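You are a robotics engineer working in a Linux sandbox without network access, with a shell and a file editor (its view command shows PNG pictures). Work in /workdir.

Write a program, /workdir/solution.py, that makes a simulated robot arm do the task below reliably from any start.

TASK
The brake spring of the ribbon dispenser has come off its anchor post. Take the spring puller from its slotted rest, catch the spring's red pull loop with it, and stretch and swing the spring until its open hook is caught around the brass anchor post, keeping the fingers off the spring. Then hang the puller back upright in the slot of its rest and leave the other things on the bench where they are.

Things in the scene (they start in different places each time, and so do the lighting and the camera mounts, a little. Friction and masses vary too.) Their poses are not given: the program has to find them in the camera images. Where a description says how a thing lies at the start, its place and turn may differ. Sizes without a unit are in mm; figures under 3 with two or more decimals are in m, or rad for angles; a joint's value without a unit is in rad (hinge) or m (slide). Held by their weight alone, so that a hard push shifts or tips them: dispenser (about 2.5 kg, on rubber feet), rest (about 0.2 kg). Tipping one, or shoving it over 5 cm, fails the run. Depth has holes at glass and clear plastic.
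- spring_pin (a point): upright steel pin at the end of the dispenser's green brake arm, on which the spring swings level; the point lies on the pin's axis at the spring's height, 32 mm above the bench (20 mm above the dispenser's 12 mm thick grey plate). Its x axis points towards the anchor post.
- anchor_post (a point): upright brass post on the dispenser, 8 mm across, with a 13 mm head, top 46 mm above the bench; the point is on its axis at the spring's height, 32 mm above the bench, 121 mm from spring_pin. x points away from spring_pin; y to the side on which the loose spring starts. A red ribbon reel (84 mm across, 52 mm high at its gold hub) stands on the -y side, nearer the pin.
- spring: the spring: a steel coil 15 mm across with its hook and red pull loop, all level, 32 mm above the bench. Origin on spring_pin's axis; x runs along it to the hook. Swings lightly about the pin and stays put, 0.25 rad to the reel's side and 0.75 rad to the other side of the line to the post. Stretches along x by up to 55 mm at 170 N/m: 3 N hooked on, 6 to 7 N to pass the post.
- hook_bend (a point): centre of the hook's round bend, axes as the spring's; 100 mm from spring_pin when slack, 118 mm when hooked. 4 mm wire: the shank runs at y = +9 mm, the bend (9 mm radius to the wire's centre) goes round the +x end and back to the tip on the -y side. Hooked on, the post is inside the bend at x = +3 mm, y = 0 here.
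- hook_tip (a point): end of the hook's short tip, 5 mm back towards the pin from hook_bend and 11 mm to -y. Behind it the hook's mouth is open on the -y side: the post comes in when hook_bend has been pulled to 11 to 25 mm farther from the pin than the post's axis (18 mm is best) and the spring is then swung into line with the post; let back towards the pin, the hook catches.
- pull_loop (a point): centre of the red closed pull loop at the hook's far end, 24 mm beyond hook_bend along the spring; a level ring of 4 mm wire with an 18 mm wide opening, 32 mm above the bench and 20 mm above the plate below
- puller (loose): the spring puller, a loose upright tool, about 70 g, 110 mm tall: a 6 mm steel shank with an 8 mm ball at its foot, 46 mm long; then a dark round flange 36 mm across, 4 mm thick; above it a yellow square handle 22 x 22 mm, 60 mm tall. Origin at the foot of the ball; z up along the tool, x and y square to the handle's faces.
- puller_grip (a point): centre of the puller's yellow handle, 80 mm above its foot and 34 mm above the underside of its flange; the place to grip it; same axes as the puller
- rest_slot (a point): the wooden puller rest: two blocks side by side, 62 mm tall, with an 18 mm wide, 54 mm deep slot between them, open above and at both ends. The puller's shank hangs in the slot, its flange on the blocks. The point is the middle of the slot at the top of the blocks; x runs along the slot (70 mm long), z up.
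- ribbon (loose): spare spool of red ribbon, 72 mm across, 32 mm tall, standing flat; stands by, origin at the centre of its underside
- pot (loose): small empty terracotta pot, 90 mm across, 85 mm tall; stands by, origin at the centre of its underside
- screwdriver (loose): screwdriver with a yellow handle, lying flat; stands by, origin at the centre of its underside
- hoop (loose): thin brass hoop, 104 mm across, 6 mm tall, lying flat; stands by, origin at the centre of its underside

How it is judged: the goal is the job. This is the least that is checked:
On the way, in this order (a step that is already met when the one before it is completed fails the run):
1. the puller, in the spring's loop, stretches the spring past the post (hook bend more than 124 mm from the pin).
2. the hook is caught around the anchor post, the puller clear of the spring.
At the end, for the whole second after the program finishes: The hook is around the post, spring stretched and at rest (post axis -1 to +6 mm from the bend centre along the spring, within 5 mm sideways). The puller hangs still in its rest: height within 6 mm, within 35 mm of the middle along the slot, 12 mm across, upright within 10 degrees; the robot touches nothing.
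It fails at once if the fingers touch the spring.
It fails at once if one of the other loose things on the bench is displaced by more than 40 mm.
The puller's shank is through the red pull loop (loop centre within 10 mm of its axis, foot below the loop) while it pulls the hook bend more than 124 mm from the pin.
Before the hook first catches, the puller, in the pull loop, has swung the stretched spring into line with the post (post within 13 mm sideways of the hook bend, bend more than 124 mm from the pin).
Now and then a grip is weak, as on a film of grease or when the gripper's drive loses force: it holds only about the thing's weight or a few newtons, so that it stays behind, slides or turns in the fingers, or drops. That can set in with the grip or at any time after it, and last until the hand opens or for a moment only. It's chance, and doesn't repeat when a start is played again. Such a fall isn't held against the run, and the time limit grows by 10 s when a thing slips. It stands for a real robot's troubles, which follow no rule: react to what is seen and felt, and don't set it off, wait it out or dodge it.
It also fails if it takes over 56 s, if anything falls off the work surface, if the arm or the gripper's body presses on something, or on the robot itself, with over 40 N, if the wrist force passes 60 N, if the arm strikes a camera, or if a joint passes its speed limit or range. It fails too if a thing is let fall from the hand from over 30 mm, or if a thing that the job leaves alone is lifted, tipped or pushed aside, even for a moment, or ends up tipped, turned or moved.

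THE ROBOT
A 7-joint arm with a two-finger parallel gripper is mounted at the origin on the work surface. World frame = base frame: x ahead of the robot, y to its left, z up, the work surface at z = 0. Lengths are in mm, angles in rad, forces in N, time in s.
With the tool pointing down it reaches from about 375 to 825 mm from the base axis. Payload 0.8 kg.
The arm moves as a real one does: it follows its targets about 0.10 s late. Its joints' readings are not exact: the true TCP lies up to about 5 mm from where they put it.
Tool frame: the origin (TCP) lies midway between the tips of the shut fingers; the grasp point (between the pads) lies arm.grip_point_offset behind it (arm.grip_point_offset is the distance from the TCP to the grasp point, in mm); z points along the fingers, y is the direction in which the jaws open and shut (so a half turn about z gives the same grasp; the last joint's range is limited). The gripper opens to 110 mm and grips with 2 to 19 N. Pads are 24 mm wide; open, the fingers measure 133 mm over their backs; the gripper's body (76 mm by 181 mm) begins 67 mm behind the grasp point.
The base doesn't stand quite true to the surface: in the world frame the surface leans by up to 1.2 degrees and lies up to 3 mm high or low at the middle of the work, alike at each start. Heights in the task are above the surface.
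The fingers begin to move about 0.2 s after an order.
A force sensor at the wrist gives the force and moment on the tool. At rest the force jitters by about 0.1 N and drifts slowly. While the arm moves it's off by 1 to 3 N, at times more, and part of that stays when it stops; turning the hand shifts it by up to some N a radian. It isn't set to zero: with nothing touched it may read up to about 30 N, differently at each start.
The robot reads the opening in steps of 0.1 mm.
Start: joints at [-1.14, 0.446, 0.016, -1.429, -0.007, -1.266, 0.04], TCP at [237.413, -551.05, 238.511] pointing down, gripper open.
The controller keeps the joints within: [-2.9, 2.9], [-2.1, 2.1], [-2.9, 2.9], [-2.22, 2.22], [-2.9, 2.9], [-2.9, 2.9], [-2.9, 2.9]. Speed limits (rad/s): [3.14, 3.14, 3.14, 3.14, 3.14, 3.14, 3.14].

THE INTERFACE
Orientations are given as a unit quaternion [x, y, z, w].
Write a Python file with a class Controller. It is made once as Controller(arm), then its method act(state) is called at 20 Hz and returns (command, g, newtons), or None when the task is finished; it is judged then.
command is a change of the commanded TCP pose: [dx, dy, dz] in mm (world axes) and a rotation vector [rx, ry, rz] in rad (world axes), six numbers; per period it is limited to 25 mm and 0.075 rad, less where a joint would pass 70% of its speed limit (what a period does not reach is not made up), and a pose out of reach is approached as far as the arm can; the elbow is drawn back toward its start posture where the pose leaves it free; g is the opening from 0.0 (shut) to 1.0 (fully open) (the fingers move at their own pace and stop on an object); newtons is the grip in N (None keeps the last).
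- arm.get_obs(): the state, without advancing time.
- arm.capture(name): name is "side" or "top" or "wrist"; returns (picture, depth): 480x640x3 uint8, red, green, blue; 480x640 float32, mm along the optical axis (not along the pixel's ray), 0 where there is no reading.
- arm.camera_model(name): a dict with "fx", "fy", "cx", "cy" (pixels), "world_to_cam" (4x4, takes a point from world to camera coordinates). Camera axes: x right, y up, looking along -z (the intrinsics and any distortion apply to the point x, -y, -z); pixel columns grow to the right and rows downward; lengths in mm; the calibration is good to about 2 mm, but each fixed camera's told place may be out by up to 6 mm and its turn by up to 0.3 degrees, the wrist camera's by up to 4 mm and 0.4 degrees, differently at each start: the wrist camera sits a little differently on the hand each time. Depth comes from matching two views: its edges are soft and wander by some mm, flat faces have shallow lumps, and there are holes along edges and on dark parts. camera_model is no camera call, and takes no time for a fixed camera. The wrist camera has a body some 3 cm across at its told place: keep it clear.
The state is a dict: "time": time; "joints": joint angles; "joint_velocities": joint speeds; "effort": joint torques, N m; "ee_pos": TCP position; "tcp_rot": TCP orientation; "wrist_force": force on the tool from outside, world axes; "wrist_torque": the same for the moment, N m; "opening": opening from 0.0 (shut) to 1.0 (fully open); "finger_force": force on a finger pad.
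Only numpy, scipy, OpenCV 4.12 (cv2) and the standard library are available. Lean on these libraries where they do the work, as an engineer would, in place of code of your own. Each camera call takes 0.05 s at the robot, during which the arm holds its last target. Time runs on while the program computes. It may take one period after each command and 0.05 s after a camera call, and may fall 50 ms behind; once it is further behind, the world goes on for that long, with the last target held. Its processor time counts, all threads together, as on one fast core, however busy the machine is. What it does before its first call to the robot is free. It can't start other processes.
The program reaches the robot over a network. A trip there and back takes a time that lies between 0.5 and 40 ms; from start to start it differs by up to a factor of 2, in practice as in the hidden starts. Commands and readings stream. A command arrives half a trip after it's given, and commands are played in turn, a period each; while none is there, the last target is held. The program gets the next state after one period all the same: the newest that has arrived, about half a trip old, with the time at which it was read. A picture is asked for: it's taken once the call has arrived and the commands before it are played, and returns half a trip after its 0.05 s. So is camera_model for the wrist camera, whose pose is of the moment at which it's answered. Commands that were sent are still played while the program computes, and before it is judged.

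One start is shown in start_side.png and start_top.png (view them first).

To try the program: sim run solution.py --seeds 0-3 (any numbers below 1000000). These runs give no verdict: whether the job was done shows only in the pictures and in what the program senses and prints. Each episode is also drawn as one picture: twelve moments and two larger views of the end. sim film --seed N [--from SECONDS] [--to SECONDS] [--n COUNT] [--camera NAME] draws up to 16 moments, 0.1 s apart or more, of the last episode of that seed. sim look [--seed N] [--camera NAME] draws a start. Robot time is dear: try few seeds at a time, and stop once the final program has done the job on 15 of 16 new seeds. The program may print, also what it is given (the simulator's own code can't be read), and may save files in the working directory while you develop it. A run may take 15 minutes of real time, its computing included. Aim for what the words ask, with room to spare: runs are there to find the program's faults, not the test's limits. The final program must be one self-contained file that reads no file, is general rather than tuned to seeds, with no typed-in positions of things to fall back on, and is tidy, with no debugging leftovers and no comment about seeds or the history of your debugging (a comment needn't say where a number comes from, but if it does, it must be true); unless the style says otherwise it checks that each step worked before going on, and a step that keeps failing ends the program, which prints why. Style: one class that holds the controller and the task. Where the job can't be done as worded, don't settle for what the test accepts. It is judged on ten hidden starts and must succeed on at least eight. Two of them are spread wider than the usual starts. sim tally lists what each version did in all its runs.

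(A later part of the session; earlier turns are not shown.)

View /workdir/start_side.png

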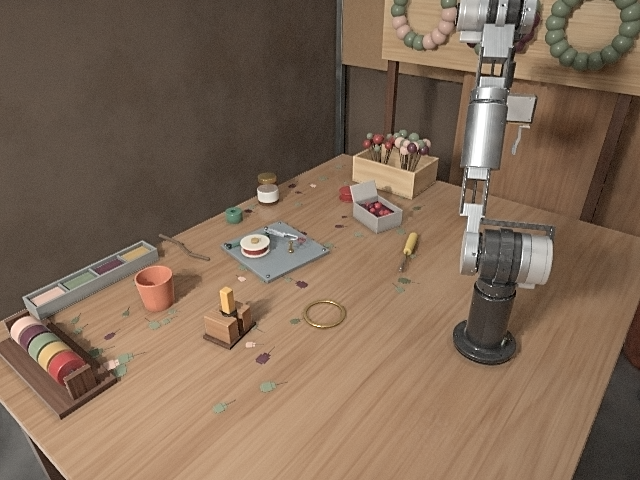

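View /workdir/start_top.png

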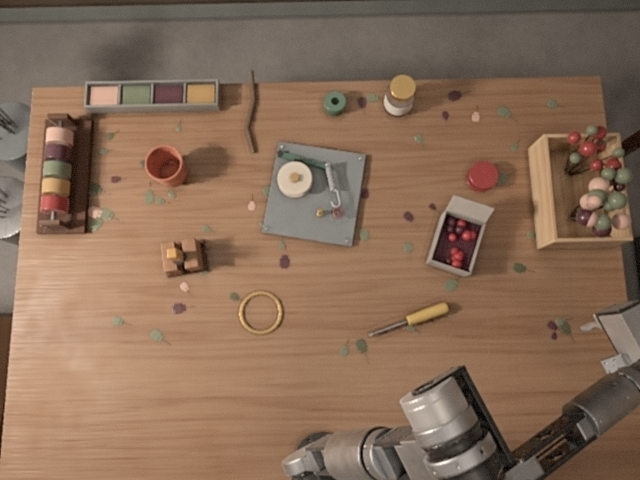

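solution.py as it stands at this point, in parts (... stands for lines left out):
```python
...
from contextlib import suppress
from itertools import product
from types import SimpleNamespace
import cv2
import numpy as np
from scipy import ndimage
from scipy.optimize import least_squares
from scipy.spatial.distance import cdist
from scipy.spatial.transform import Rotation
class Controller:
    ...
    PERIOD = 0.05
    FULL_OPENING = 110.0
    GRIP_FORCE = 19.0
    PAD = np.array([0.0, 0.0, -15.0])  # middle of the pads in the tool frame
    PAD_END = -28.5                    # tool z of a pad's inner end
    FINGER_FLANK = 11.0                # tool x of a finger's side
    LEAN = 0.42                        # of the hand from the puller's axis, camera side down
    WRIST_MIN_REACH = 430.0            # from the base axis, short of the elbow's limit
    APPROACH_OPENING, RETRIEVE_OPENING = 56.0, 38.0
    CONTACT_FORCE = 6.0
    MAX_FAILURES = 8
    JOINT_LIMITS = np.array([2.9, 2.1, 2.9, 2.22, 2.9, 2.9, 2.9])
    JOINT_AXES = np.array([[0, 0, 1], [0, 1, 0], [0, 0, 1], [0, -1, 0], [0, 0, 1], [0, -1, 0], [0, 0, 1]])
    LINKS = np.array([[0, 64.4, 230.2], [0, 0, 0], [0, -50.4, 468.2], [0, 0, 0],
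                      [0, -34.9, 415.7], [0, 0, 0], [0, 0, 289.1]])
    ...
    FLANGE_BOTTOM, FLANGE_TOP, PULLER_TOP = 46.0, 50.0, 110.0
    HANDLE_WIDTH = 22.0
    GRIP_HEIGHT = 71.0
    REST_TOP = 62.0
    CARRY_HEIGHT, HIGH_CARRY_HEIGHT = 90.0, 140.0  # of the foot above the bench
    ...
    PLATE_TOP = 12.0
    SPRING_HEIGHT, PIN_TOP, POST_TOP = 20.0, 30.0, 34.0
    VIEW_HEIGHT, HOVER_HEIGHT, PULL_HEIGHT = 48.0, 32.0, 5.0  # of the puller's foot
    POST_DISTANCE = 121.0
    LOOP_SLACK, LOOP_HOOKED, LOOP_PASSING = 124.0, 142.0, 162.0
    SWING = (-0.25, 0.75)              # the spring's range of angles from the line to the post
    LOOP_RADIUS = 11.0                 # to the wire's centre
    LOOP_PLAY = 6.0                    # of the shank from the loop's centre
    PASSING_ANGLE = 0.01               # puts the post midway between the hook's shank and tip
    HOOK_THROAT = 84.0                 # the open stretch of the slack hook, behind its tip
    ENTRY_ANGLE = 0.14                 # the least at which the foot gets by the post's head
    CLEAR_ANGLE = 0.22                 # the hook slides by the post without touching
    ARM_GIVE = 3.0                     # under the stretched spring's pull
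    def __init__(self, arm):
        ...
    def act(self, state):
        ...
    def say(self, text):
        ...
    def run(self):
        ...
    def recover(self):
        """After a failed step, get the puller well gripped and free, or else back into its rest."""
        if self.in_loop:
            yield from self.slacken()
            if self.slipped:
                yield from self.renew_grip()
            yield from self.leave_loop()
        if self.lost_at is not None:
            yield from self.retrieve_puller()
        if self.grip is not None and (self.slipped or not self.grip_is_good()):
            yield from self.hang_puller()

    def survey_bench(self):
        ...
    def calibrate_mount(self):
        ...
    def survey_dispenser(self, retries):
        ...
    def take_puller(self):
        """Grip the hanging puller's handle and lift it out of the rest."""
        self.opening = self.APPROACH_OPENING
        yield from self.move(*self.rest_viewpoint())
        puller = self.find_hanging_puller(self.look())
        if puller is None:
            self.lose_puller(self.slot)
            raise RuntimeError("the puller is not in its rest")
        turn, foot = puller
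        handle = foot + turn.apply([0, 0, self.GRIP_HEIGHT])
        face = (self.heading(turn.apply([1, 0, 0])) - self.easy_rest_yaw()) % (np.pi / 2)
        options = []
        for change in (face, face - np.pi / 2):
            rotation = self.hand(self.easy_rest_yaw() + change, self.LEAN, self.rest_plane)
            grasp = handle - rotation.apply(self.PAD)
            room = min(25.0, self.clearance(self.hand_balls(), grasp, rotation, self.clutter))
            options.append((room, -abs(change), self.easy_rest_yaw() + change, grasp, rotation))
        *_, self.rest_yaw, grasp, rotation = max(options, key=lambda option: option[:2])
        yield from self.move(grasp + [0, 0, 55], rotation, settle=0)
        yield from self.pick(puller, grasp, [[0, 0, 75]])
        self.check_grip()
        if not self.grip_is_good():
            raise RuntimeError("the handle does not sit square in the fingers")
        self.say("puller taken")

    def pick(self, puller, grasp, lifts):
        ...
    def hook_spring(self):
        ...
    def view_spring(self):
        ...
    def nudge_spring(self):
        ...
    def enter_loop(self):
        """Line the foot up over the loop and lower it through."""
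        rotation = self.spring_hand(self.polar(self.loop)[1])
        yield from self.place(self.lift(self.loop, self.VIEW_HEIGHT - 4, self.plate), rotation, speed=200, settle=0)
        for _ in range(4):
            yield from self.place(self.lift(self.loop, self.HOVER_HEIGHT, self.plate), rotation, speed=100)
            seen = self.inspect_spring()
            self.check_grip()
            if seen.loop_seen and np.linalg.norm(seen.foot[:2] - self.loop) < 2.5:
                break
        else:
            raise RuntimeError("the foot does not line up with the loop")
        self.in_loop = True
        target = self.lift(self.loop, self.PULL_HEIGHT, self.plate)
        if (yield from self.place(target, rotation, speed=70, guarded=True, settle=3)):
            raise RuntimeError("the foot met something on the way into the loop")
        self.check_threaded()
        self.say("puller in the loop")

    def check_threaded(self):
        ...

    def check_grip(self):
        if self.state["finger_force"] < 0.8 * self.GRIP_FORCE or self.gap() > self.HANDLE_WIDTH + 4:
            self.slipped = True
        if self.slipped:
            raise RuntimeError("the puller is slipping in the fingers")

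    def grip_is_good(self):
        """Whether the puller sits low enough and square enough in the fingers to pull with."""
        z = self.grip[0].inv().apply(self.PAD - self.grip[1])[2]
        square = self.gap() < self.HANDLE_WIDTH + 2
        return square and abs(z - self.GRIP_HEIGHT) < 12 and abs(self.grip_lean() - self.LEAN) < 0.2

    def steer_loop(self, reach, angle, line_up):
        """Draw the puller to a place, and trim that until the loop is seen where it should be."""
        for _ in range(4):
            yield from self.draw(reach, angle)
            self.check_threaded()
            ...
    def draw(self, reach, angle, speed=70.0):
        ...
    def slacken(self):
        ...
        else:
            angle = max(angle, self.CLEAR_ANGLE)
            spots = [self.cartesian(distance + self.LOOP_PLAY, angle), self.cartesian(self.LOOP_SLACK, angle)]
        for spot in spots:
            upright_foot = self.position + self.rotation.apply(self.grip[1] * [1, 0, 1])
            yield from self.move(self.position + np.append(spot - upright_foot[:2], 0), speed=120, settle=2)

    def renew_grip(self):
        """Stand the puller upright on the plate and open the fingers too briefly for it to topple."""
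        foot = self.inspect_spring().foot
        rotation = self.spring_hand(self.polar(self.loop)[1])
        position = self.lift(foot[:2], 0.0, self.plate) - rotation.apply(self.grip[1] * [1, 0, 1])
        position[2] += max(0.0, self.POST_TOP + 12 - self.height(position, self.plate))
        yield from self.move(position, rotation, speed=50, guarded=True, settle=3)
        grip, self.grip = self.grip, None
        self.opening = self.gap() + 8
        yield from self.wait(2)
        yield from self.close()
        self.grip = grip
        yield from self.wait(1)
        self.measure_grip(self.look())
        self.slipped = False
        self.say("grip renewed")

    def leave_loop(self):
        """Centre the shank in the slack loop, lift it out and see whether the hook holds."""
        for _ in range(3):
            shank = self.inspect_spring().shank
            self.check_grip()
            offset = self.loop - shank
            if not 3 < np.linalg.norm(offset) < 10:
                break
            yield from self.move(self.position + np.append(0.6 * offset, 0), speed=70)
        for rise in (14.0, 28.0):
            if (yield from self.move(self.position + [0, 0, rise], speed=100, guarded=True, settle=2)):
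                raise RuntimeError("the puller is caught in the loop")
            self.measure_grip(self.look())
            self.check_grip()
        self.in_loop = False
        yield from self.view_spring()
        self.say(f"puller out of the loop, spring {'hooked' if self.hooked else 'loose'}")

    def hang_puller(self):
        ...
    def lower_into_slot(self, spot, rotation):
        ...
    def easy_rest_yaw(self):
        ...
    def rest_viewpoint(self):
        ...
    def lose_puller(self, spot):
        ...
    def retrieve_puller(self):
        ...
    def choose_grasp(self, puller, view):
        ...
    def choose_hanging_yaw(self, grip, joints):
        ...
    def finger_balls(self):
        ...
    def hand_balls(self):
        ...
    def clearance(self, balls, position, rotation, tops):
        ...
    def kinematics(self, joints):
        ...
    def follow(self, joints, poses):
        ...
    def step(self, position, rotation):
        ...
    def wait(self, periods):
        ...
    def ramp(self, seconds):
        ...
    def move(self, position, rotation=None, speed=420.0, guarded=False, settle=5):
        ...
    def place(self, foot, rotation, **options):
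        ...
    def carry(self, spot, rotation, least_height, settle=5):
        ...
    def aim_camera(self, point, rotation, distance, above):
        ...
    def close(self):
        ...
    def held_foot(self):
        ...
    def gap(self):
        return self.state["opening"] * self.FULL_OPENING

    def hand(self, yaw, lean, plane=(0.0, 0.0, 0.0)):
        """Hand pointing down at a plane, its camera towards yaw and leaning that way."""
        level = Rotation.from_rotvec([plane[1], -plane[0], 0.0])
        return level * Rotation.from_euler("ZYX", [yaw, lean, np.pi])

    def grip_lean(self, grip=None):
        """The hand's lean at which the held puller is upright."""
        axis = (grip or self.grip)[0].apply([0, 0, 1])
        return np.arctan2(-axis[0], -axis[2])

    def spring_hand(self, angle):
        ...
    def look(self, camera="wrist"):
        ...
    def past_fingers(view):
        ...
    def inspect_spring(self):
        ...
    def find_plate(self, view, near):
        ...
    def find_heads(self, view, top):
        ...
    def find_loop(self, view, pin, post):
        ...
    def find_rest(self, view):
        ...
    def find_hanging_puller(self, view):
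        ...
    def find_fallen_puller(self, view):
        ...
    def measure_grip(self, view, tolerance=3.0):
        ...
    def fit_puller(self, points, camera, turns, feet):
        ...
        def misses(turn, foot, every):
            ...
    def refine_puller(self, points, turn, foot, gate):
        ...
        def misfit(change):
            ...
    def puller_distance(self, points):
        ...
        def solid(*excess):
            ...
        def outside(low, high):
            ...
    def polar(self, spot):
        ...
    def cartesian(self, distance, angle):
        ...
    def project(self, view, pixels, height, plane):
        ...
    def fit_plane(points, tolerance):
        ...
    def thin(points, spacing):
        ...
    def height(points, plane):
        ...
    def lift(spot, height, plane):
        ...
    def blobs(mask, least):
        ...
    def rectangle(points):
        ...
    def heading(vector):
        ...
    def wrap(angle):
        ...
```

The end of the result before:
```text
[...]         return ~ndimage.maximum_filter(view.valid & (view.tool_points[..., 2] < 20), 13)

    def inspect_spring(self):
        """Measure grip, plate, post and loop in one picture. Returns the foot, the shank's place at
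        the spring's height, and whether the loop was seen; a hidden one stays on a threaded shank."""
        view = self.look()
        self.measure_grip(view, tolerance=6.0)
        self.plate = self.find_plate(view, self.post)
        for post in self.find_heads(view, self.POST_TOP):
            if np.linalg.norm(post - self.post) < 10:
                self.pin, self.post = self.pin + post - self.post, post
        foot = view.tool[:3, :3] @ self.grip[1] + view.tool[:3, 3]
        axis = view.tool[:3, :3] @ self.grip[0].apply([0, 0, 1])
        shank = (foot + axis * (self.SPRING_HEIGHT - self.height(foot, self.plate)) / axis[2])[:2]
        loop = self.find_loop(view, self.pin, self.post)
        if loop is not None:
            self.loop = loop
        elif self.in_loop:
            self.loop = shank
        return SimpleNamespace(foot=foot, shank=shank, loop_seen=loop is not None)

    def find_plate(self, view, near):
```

```bash
cd /workdir; cat > p13.py <<'E'
exec(open('ed.py').read())
fn('check_grip','''
    def check_grip(self, to_pull=True):
        """Fail if the puller has slipped, or if it is to pull and the jaws feel weak or pried."""
        weak = self.state["finger_force"] < 0.8 * self.GRIP_FORCE or self.gap() > self.HANDLE_WIDTH + 4
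        self.slipped = self.slipped or (to_pull and weak)
        if self.slipped:
            raise RuntimeError("the grip on the puller is giving way")
''')
fn('grip_is_good','''
    def grip_is_good(self):
        """Whether the puller sits low enough and square enough in the fingers to pull with."""
        square = self.gap() < self.HANDLE_WIDTH + 2
        return square and abs(self.grip_slide()) < 12 and abs(self.grip_lean() - self.LEAN) < 0.2
''')
rep('''    def grip_lean(''','''    def grip_slide(self):
        """How much higher on the handle the pads are than they should be."""
        return self.grip[0].inv().apply(self.PAD - self.grip[1])[2] - self.GRIP_HEIGHT

    def grip_lean(''')
fn('renew_grip','''
    def renew_grip(self):
        """Stand the puller upright on the plate, push the fingers back down its handle, and open
        them too briefly for it to topple."""
        foot = self.inspect_spring().foot
        rotation = self.spring_hand(self.polar(self.loop)[1])
        standing = self.lift(foot[:2], 0.0, self.plate) - rotation.apply(self.grip[1] * [1, 0, 1])
        room = self.height(standing, self.plate) - self.POST_TOP - 12
        for down in (0.0, max(0.0, self.grip_slide())):
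            position = standing - [0, 0, min(down, room)]
            if (yield from self.move(position, rotation, speed=50, guarded=True, settle=2)):
                break
        grip, self.grip = self.grip, None
        self.opening = self.gap() + 8
        yield from self.wait(2)
        yield from self.close()
        self.grip = grip
        yield from self.wait(1)
        self.measure_grip(self.look())
        self.slipped = False
        self.say("grip renewed")
''')
rep("""            self.check_grip()
            offset""","""            self.check_grip(to_pull=False)
            offset""")
rep("""            self.measure_grip(self.look())
            self.check_grip()
""","""            self.measure_grip(self.look())
            self.check_grip(to_pull=False)
""")
open('solution.py','w').write(s)
E
python3 p13.py; sed -i 's/pickle.dump((s.rec,/pickle.dump((s.rec[:24],/' dbg.txt; (cat solution.py dbg.txt; echo "INJECT=weak('spring stretched',0.9,3.)") > dev.py; sim run dev.py --seeds 14 | grep -v '^ *rest'; sim run solution.py --seeds 100-103
```

```text
seed 14: ran (46.48 s, 1.87 s of it while the program computed)
  peaks (forces smoothed over 0.04 s; joint_speed as a share of its limit): {'wrist_N': 7.09, 'joint_speed': 0.37}
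  printed:
      3.1 s  spring found, 0.43 rad from the post
          grip [28.89  0.06 50.9 ] lean 0.416 side 0.017 share 0.97 gap 21.9 ff 19.0
      8.7 s  puller taken
          grip [28.83  0.38 50.82] lean 0.416 side 0.012 share 0.97 gap 21.9 ff 19.0
          loop 123.5 lat 50.9 shank-loop [-33.79  52.28] foot h 49.1 post [498.2   84.17] F [12.11  9.58 -5.88]
          grip [28.66 -0.03 50.93] lean 0.414 side 0.019 share 0.97 gap 21.9 ff 19.0
          loop 123.3 lat 50.5 shank-loop [ 2.27 -1.46] foot h 33.9 post [498.2   84.17] F [11.87  9.84 -6.28]
          grip [28.85  0.02 50.8 ] lean 0.416 side 0.019 share 0.87 gap 21.9 ff 19.0
          loop 123.2 lat 50.9 shank-loop [-1.1  -0.52] foot h 5.4 post [498.2   84.17] F [11.71  9.77 -6.2 ]
     13.1 s  puller in the loop
          grip [28.57  0.22 50.95] lean 0.411 side 0.016 share 0.90 gap 21.9 ff 19.0
          loop 162.2 lat 50.0 shank-loop [-5.94 -4.28] foot h 6.3 post [498.98  82.44] F [17.15 12.92 -7.63]
     14.5 s  spring stretched
     15.5 s  failed: the grip on the puller is giving way
          grip [ 23.02 -38.76  51.  ] lean 0.347 side 0.479 share 0.98 gap 35.8 ff 2.9
          loop 132.1 lat 27.0 shank-loop [-6.12 -2.44] foot h 8.5 post [495.95  85.72] F [14.42  9.72 -3.87]
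          ! 15.82 gap 43.0 ff 2.9
          ! 16.22 gap 24.4 ff 3.0
          grip [20.46  0.45 60.58] lean 0.261 side 0.014 share 0.91 gap 22.1 ff 3.0
          loop 121.8 lat 24.2 shank-loop [-2.74 -1.66] foot h -0.8 post [495.95  85.72] F [12.39  9.6  -0.88]
          ! 16.77 gap 22.6 ff 3.0
          ! 17.17 gap 22.5 ff 3.0
          grip [17.16 -0.33 59.74] lean 0.180 side -0.010 share 0.91 gap 21.9 ff 19.0
     18.0 s  grip renewed
          grip [17.14 -0.3  59.67] lean 0.180 side -0.013 share 0.91 gap 21.9 ff 19.0
          loop 121.4 lat 22.7 shank-loop [-1.69  1.72] foot h 0.1 post [495.95  85.72] F [11.68  9.33 -6.01]
          grip [17.36 -0.51 59.62] lean 0.183 side -0.010 share 0.88 gap 21.9 ff 19.0
          grip [16.73 -0.04 59.73] lean 0.175 side -0.012 share 0.97 gap 21.9 ff 19.0
          grip [17.1  -0.32 59.73] lean 0.179 side -0.011 share 0.98 gap 21.9 ff 19.0
          loop 124.0 lat 21.9 shank-loop [-8.9  32.16] foot h 49.9 post [498.05  85.12] F [12.41  9.42 -6.2 ]
     19.9 s  puller out of the loop, spring loose
          grip [17.11 -0.42 59.68] lean 0.180 side -0.009 share 0.98 gap 21.9 ff 19.0
     25.2 s  puller hung up
          grip [29.36 -0.03 49.6 ] lean 0.417 side 0.016 share 0.95 gap 21.9 ff 18.9
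     28.5 s  puller taken
          grip [31.03 -0.01 55.21] lean 0.393 side 0.018 share 0.98 gap 21.9 ff 19.0
          loop 123.7 lat 21.4 shank-loop [-10.72  32.64] foot h 43.0 post [498.11  84.47] F [11.69  9.45 -5.96]
          grip [31.06 -0.06 55.29] lean 0.394 side 0.018 share 0.97 gap 21.9 ff 19.0
          loop 123.4 lat 21.0 shank-loop [ 2.49 -1.87] foot h 33.6 post [498.11  84.47] F [11.65  9.94 -5.8 ]
          grip [30.94  0.   55.3 ] lean 0.392 side 0.017 share 0.97 gap 21.9 ff 19.0
          loop 123.6 lat 21.3 shank-loop [-0.42  0.07] foot h 32.4 post [498.11  84.47] F [12.19  9.51 -5.99]
          grip [31.   -0.17 55.25] lean 0.394 side 0.017 share 0.88 gap 21.9 ff 19.0
          loop 123.4 lat 21.1 shank-loop [-0.59 -0.77] foot h 5.6 post [498.11  84.47] F [11.93  9.6  -6.51]
     33.2 s  puller in the loop
          grip [31.09  0.34 55.17] lean 0.394 side 0.014 share 0.91 gap 21.9 ff 19.0
          loop 162.6 lat 26.9 shank-loop [-6.61 -3.07] foot h 6.5 post [498.66  82.8 ] F [18.07 11.79 -7.29]
     34.6 s  spring stretched
          grip [31.15  0.23 55.2 ] lean 0.395 side 0.013 share 0.91 gap 21.9 ff 19.0
          loop 161.1 lat 4.7 shank-loop [-6.83 -1.8 ] foot h 6.5 post [497.91  84.01] F [18.22 10.73 -7.17]
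          grip [31.12 -0.15 55.19] lean 0.395 side 0.018 share 0.90 gap 21.9 ff 19.0
          loop 161.9 lat 1.5 shank-loop [-6.59 -1.48] foot h 6.8 post [497.8   84.12] F [18.49 11.06 -7.05]
     36.3 s  spring in line with the post
          grip [31.01 -0.24 55.2 ] lean 0.392 side 0.020 share 0.86 gap 21.9 ff 19.0
          loop 141.6 lat -0.6 shank-loop [-2.21 -2.81] foot h 5.3 post [498.8   84.98] F [11.87  9.02 -6.19]
          grip [31.21 -0.33 55.18] lean 0.394 side 0.022 share 0.81 gap 21.9 ff 19.0
          loop 141.7 lat -0.6 shank-loop [0.98 0.27] foot h 5.7 post [498.38  84.49] F [12.    9.24 -6.28]
          grip [31.09  0.02 55.28] lean 0.393 side 0.018 share 0.82 gap 21.9 ff 19.0
          grip [30.93 -0.13 55.23] lean 0.393 side 0.015 share 0.98 gap 21.9 ff 19.0
          grip [30.82  0.18 55.35] lean 0.390 side 0.014 share 0.98 gap 21.9 ff 19.0
          loop 141.5 lat -0.1 shank-loop [ 0.13 11.41] foot h 49.1 post [497.6  84.9] F [12.46  8.96 -6.14]
     39.6 s  puller out of the loop, spring hooked
          grip [30.7  -0.24 55.36] lean 0.390 side 0.019 share 0.97 gap 21.9 ff 19.0
     45.0 s  puller hung up
     45.0 s  done: the spring is hooked and the puller hangs in its rest
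    saved 538_124 qmin [-1.14  0.1  -0.18 -1.99 -0.12 -1.55  0.04] qmax [ 0.13  0.7   0.36 -1.36  0.48 -0.87  1.26]
seed 14 drawn, picture: /workdir/pics/film_29_14.png
1 run
seed 100: ran (25.62 s, 0.78 s of it while the program computed)
  peaks (forces smoothed over 0.04 s; joint_speed as a share of its limit): {'wrist_N': 7.37, 'joint_speed': 0.45}
  printed:
      3.2 s  spring found, 0.53 rad from the post
      7.7 s  puller taken
     12.0 s  puller in the loop
     13.5 s  spring stretched
     16.5 s  spring in line with the post
     19.3 s  puller out of the loop, spring hooked
     24.2 s  puller hung up
     24.2 s  done: the spring is hooked and the puller hangs in its rest
seed 101: ran (25.32 s, 0.97 s of it while the program computed)
  peaks (forces smoothed over 0.04 s; joint_speed as a share of its limit): {'wrist_N': 6.89, 'joint_speed': 0.34}
  printed:
      3.0 s  spring found, 0.31 rad from the post
      7.8 s  puller taken
     12.4 s  puller in the loop
     13.8 s  spring stretched
     15.9 s  spring in line with the post
     18.8 s  puller out of the loop, spring hooked
     23.9 s  puller hung up
     23.9 s  done: the spring is hooked and the puller hangs in its rest
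seed 102: ran (26.63 s, 0.97 s of it while the program computed)
  peaks (forces smoothed over 0.04 s; joint_speed as a share of its limit): {'wrist_N': 6.94, 'joint_speed': 0.29}
  printed:
      3.2 s  spring found, 0.44 rad from the post
      8.4 s  puller taken
     12.5 s  puller in the loop
     14.0 s  spring stretched
     16.6 s  spring in line with the post
     20.0 s  puller out of the loop, spring hooked
     25.2 s  puller hung up
     25.2 s  done: the spring is hooked and the puller hangs in its rest
seed 103: ran (25.81 s, 0.79 s of it while the program computed)
  peaks (forces smoothed over 0.04 s; joint_speed as a share of its limit): {'wrist_N': 6.94, 'joint_speed': 0.34}
  printed:
      3.0 s  spring found, 0.50 rad from the post
      8.0 s  puller taken
     12.2 s  puller in the loop
     13.7 s  spring stretched
     16.4 s  spring in line with the post
     19.2 s  puller out of the loop, spring hooked
     24.3 s  puller hung up
     24.3 s  done: the spring is hooked and the puller hangs in its rest
seed 100 drawn, picture: /workdir/pics/film_33_100.png
seed 101 drawn, picture: /workdir/pics/film_33_101.png
seed 102 drawn, picture: /workdir/pics/film_33_102.png
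seed 103 drawn, picture: /workdir/pics/film_33_103.png
4 run
```

```bash
cd /workdir; sim run solution.py --seeds 104-109 | grep -v 'puller taken\|in the loop$\|stretched\|in line\|drawn'
```

```bash
cd /workdir; sim run solution.py --seeds 110-115 | grep -v 'puller taken\|in the loop$\|stretched\|in line\|drawn'
```

```text
seed 104: ran (25.02 s, 0.75 s of it while the program computed)
  peaks (forces smoothed over 0.04 s; joint_speed as a share of its limit): {'wrist_N': 6.7, 'joint_speed': 0.27}
  printed:
      3.1 s  spring found, 0.34 rad from the post
     17.9 s  puller out of the loop, spring hooked
     23.5 s  puller hung up
     23.5 s  done: the spring is hooked and the puller hangs in its rest
seed 105: ran (24.45 s, 0.79 s of it while the program computed)
  peaks (forces smoothed over 0.04 s; joint_speed as a share of its limit): {'wrist_N': 6.63, 'joint_speed': 0.25}
  printed:
      3.1 s  spring found, 0.35 rad from the post
     17.4 s  puller out of the loop, spring hooked
     23.0 s  puller hung up
     23.0 s  done: the spring is hooked and the puller hangs in its rest
seed 106: ran (25.98 s, 0.85 s of it while the program computed)
  peaks (forces smoothed over 0.04 s; joint_speed as a share of its limit): {'wrist_N': 6.94, 'joint_speed': 0.42}
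  printed:
      3.1 s  spring found, 0.54 rad from the post
     19.4 s  puller out of the loop, spring hooked
     24.5 s  puller hung up
     24.5 s  done: the spring is hooked and the puller hangs in its rest
seed 107: ran (24.7 s, 0.65 s of it while the program computed)
  peaks (forces smoothed over 0.04 s; joint_speed as a share of its limit): {'wrist_N': 6.98, 'joint_speed': 0.22}
  printed:
      2.8 s  spring found, 0.38 rad from the post
     18.2 s  puller out of the loop, spring hooked
     23.2 s  puller hung up
     23.2 s  done: the spring is hooked and the puller hangs in its rest
seed 108: ran (23.33 s, 0.6 s of it while the program computed)
  peaks (forces smoothed over 0.04 s; joint_speed as a share of its limit): {'wrist_N': 6.8, 'joint_speed': 0.47}
  printed:
      2.7 s  spring found, 0.24 rad from the post
     17.3 s  puller out of the loop, spring hooked
     21.9 s  puller hung up
     21.9 s  done: the spring is hooked and the puller hangs in its rest
seed 109: ran (25.01 s, 0.72 s of it while the program computed)
  peaks (forces smoothed over 0.04 s; joint_speed as a share of its limit): {'wrist_N': 6.89, 'joint_speed': 0.41}
  printed:
      3.0 s  spring found, 0.41 rad from the post
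     18.2 s  puller out of the loop, spring hooked
     23.5 s  puller hung up
     23.5 s  done: the spring is hooked and the puller hangs in its rest
6 run
```

```text
seed 110: ran (23.61 s, 0.71 s of it while the program computed)
  peaks (forces smoothed over 0.04 s; joint_speed as a share of its limit): {'wrist_N': 6.67, 'joint_speed': 0.24}
  printed:
      3.1 s  spring found, 0.30 rad from the post
     17.0 s  puller out of the loop, spring hooked
     22.1 s  puller hung up
     22.1 s  done: the spring is hooked and the puller hangs in its rest
seed 111: ran (25.87 s, 0.92 s of it while the program computed)
  peaks (forces smoothed over 0.04 s; joint_speed as a share of its limit): {'wrist_N': 6.98, 'joint_speed': 0.38}
  printed:
      2.9 s  spring found, 0.47 rad from the post
     19.3 s  puller out of the loop, spring hooked
     24.4 s  puller hung up
     24.4 s  done: the spring is hooked and the puller hangs in its rest
seed 112: ran (25.19 s, 0.88 s of it while the program computed)
  peaks (forces smoothed over 0.04 s; joint_speed as a share of its limit): {'wrist_N': 7.0, 'joint_speed': 0.26}
  printed:
      2.9 s  spring found, 0.25 rad from the post
     18.1 s  puller out of the loop, spring hooked
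     23.7 s  puller hung up
     23.7 s  done: the spring is hooked and the puller hangs in its rest
seed 113: ran (23.93 s, 0.81 s of it while the program computed)
  peaks (forces smoothed over 0.04 s; joint_speed as a share of its limit): {'wrist_N': 6.92, 'joint_speed': 0.43}
  printed:
      3.0 s  spring found, 0.37 rad from the post
     17.4 s  puller out of the loop, spring hooked
     22.5 s  puller hung up
     22.5 s  done: the spring is hooked and the puller hangs in its rest
seed 114: ran (27.72 s, 0.88 s of it while the program computed)
  peaks (forces smoothed over 0.04 s; joint_speed as a share of its limit): {'wrist_N': 6.99, 'joint_speed': 0.27}
  printed:
      3.1 s  spring found, 0.42 rad from the post
     20.9 s  puller out of the loop, spring hooked
     26.3 s  puller hung up
     26.3 s  done: the spring is hooked and the puller hangs in its rest
seed 115: ran (23.13 s, 0.68 s of it while the program computed)
  peaks (forces smoothed over 0.04 s; joint_speed as a share of its limit): {'wrist_N': 6.77, 'joint_speed': 0.34}
  printed:
      2.8 s  spring found, 0.22 rad from the post
     16.5 s  puller out of the loop, spring hooked
     21.7 s  puller hung up
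     21.7 s  done: the spring is hooked and the puller hangs in its rest
6 run
```

```bash
cd /workdir; python3 - <<'E'
import cv2,glob,numpy as np,subprocess
T=[];D=[]
for s in range(100,116):
    im=cv2.imread(sorted(glob.glob(f'pics/film_*_{s}.png'))[-1])
    w=cv2.resize(im[675:,:600],(300,225),interpolation=cv2.INTER_AREA);t=im[675:,600:]
    f=subprocess.run(f'sim look --seed {s} --camera top',shell=True,capture_output=True,text=True).stdout.split()[-1]
    a=cv2.resize(cv2.imread(f),t.shape[1::-1],interpolation=cv2.INTER_AREA)
    T.append(np.hstack([w,cv2.resize(t[120:290,195:375],(238,225),interpolation=cv2.INTER_CUBIC)]))
    D.append(np.clip(cv2.absdiff(cv2.GaussianBlur(a,(3,3),0),cv2.GaussianBlur(t,(3,3),0)).astype(int)*4,0,255).astype('u1')[50:350,50:550])
for n,L in(('m.png',T),('m2.png',D)):cv2.imwrite(n,np.vstack([np.hstack(L[i:i+4]) for i in range(0,16,4)]))
E
sim tally | tail -8; python3 -m pyflakes solution.py 2>&1 | head; grep -n -i 'seed\|debug\|open(' solution.py
```

View /workdir/m.png

View /workdir/m2.png

```text
version 9, dev.py: 2 runs, on seeds 8-9; peak wrist force 16 N, highest fall 1 mm, largest shift of a thing to be left alone 0 mm
version 10, dev.py: 1 runs, on seeds 9; peak wrist force 20 N, highest fall 2 mm, largest shift of a thing to be left alone 0 mm
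version 11, dev.py: 1 runs, on seeds 10; peak wrist force 7 N, highest fall 0 mm, largest shift of a thing to be left alone 0 mm
version 12, dev.py: 1 runs, on seeds 9; peak wrist force 7 N, highest fall 0 mm, largest shift of a thing to be left alone 0 mm
version 13, dev.py: 2 runs, on seeds 11-12; peak wrist force 7 N, highest fall 134 mm, largest shift of a thing to be left alone 0 mm
version 14, dev.py: 1 runs, on seeds 13; peak wrist force 7 N, highest fall 0 mm, largest shift of a thing to be left alone 0 mm
version 15, dev.py: 1 runs, on seeds 14; peak wrist force 7 N, highest fall 0 mm, largest shift of a thing to be left alone 0 mm
version 16, solution.py as it stands: 16 runs, on seeds 100-115; peak wrist force 7 N, highest fall 0 mm, largest shift of a thing to be left alone 0 mm
```

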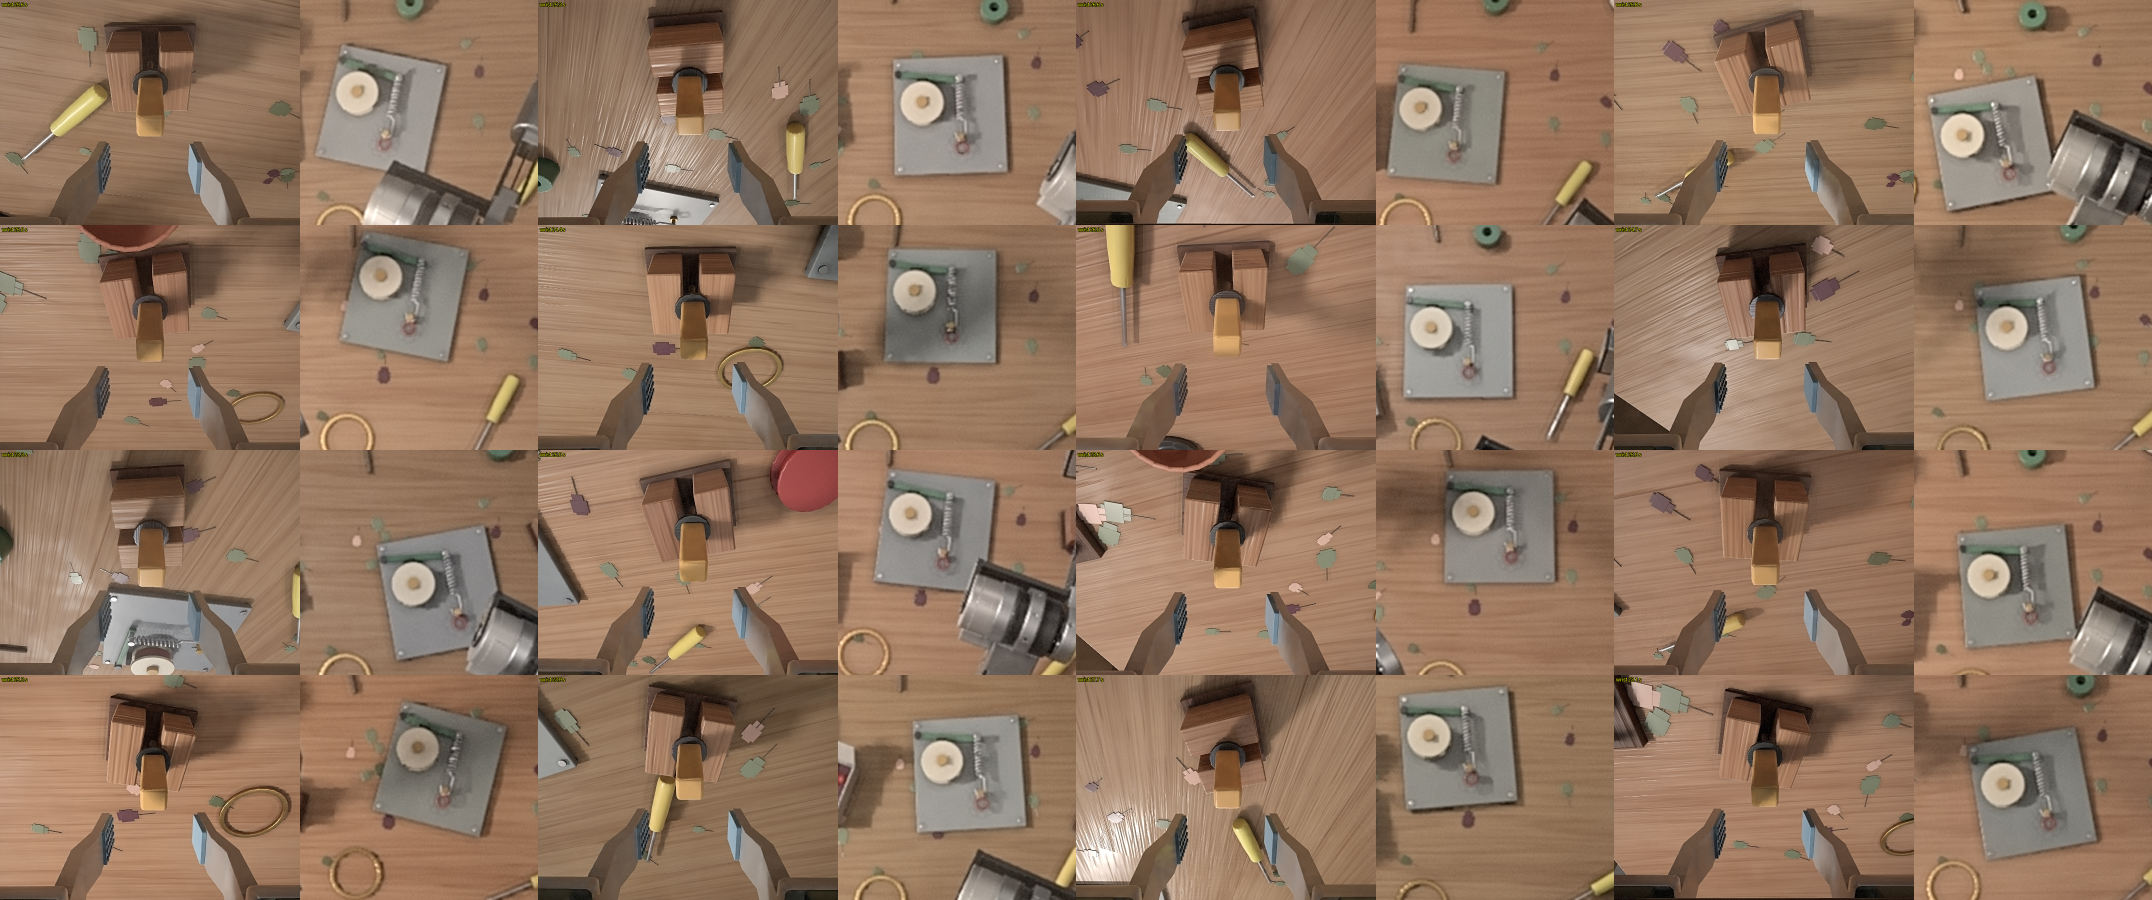

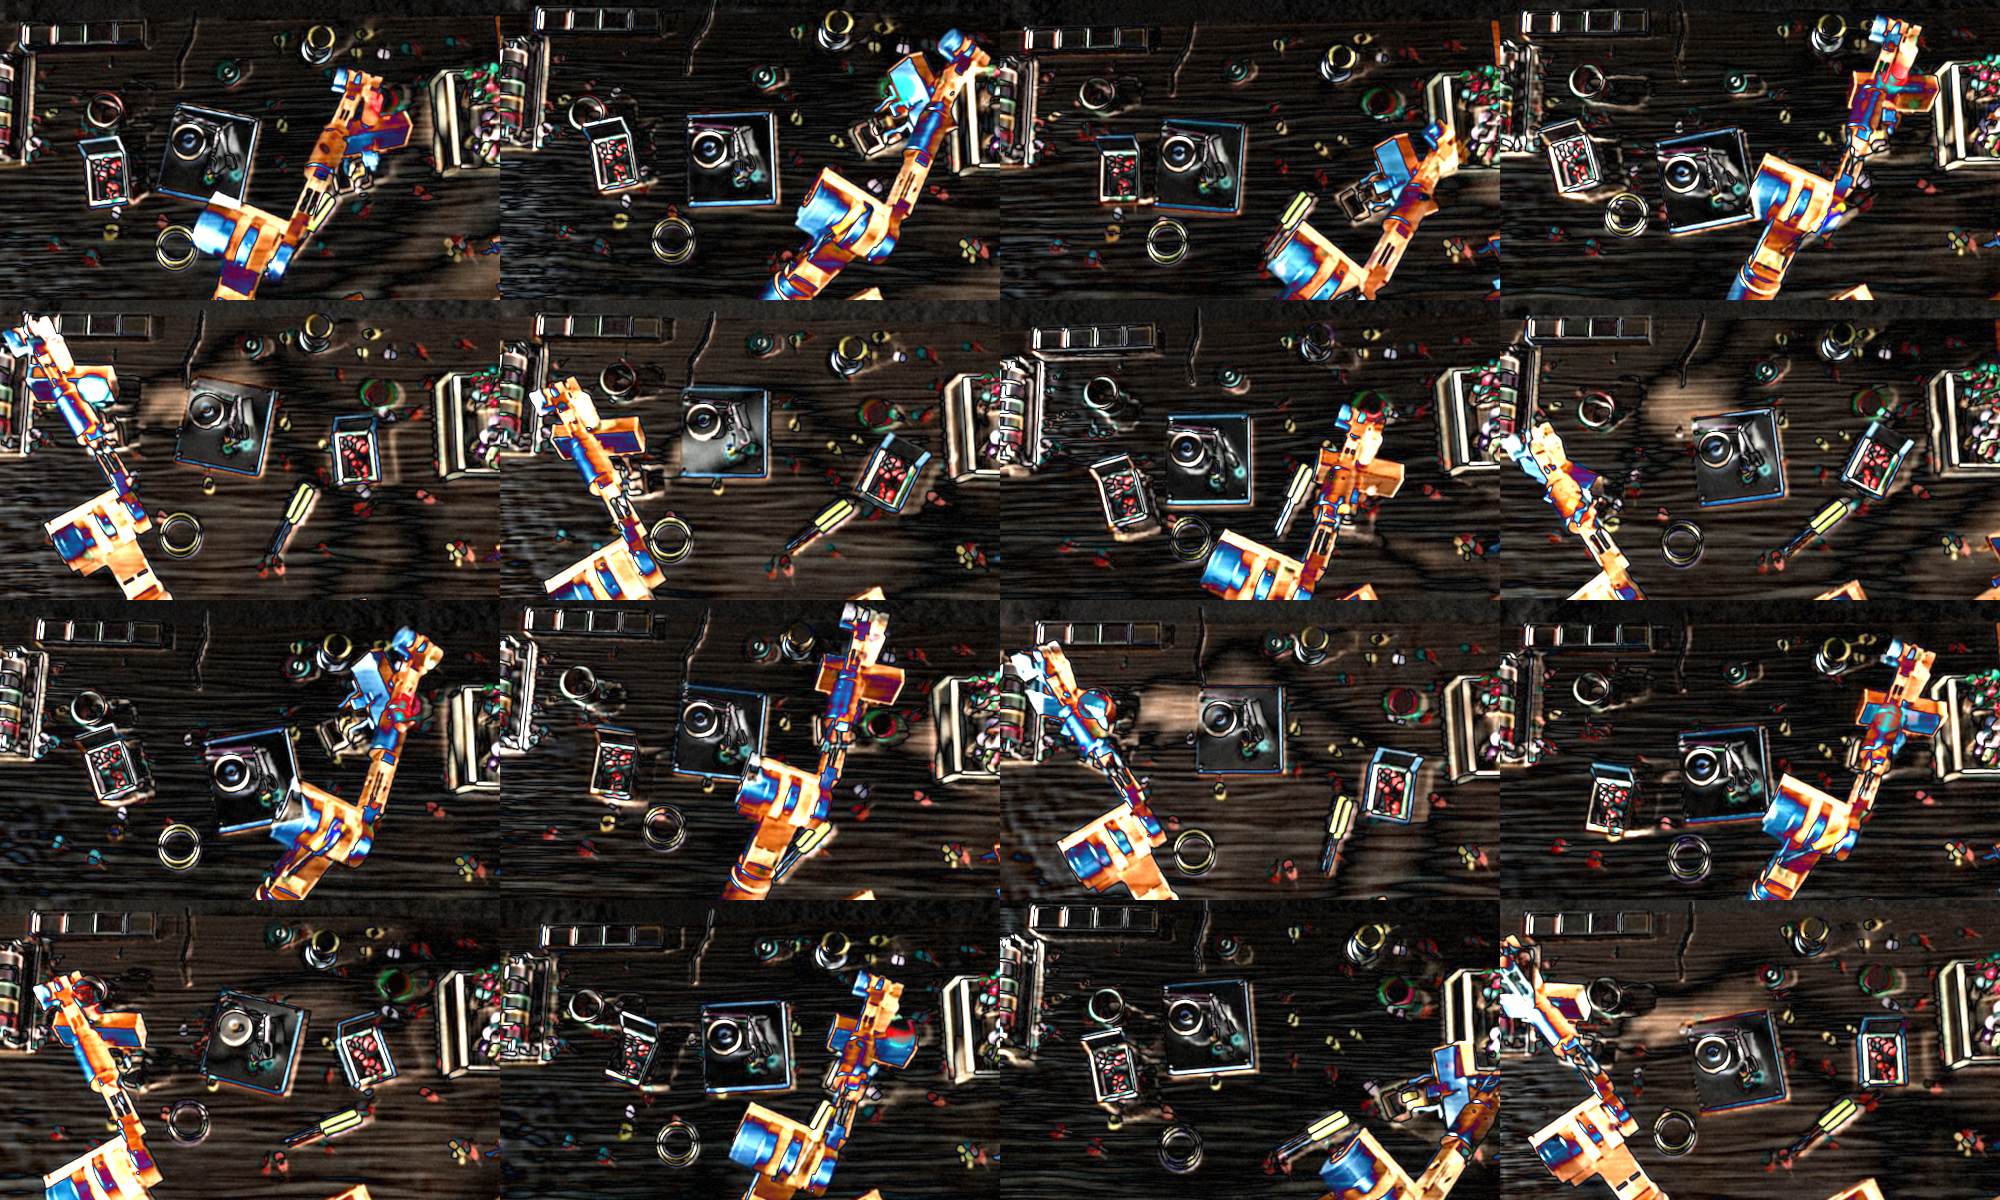

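```bash
cd /workdir; sim tally; rm -rf d m*.png h5*.png p[0-9]*.py t[0-9].py a[12].py l.txt __pycache__; wc -l solution.py
```

```text
versions 1-4: 12 runs
version 5, dev.py: 2 runs, on seeds 5-6; peak wrist force 17 N, highest fall 67 mm, largest shift of a thing to be left alone 281 mm
version 6, dev.py: 3 runs, on seeds 5-7; peak wrist force 8 N, highest fall 68 mm, largest shift of a thing to be left alone 0 mm
version 7, dev.py: 1 runs, on seeds 7; peak wrist force 7 N, highest fall 66 mm, largest shift of a thing to be left alone 0 mm
version 8, dev.py: 2 runs, on seeds 8-9; peak wrist force 7 N, highest fall 0 mm, largest shift of a thing to be left alone 0 mm
version 9, dev.py: 2 runs, on seeds 8-9; peak wrist force 16 N, highest fall 1 mm, largest shift of a thing to be left alone 0 mm
version 10, dev.py: 1 runs, on seeds 9; peak wrist force 20 N, highest fall 2 mm, largest shift of a thing to be left alone 0 mm
version 11, dev.py: 1 runs, on seeds 10; peak wrist force 7 N, highest fall 0 mm, largest shift of a thing to be left alone 0 mm
version 12, dev.py: 1 runs, on seeds 9; peak wrist force 7 N, highest fall 0 mm, largest shift of a thing to be left alone 0 mm
version 13, dev.py: 2 runs, on seeds 11-12; peak wrist force 7 N, highest fall 134 mm, largest shift of a thing to be left alone 0 mm
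version 14, dev.py: 1 runs, on seeds 13; peak wrist force 7 N, highest fall 0 mm, largest shift of a thing to be left alone 0 mm
version 15, dev.py: 1 runs, on seeds 14; peak wrist force 7 N, highest fall 0 mm, largest shift of a thing to be left alone 0 mm
version 16, solution.py as it stands: 16 runs, on seeds 100-115; peak wrist force 7 N, highest fall 0 mm, largest shift of a thing to be left alone 0 mm
1007 solution.py
```

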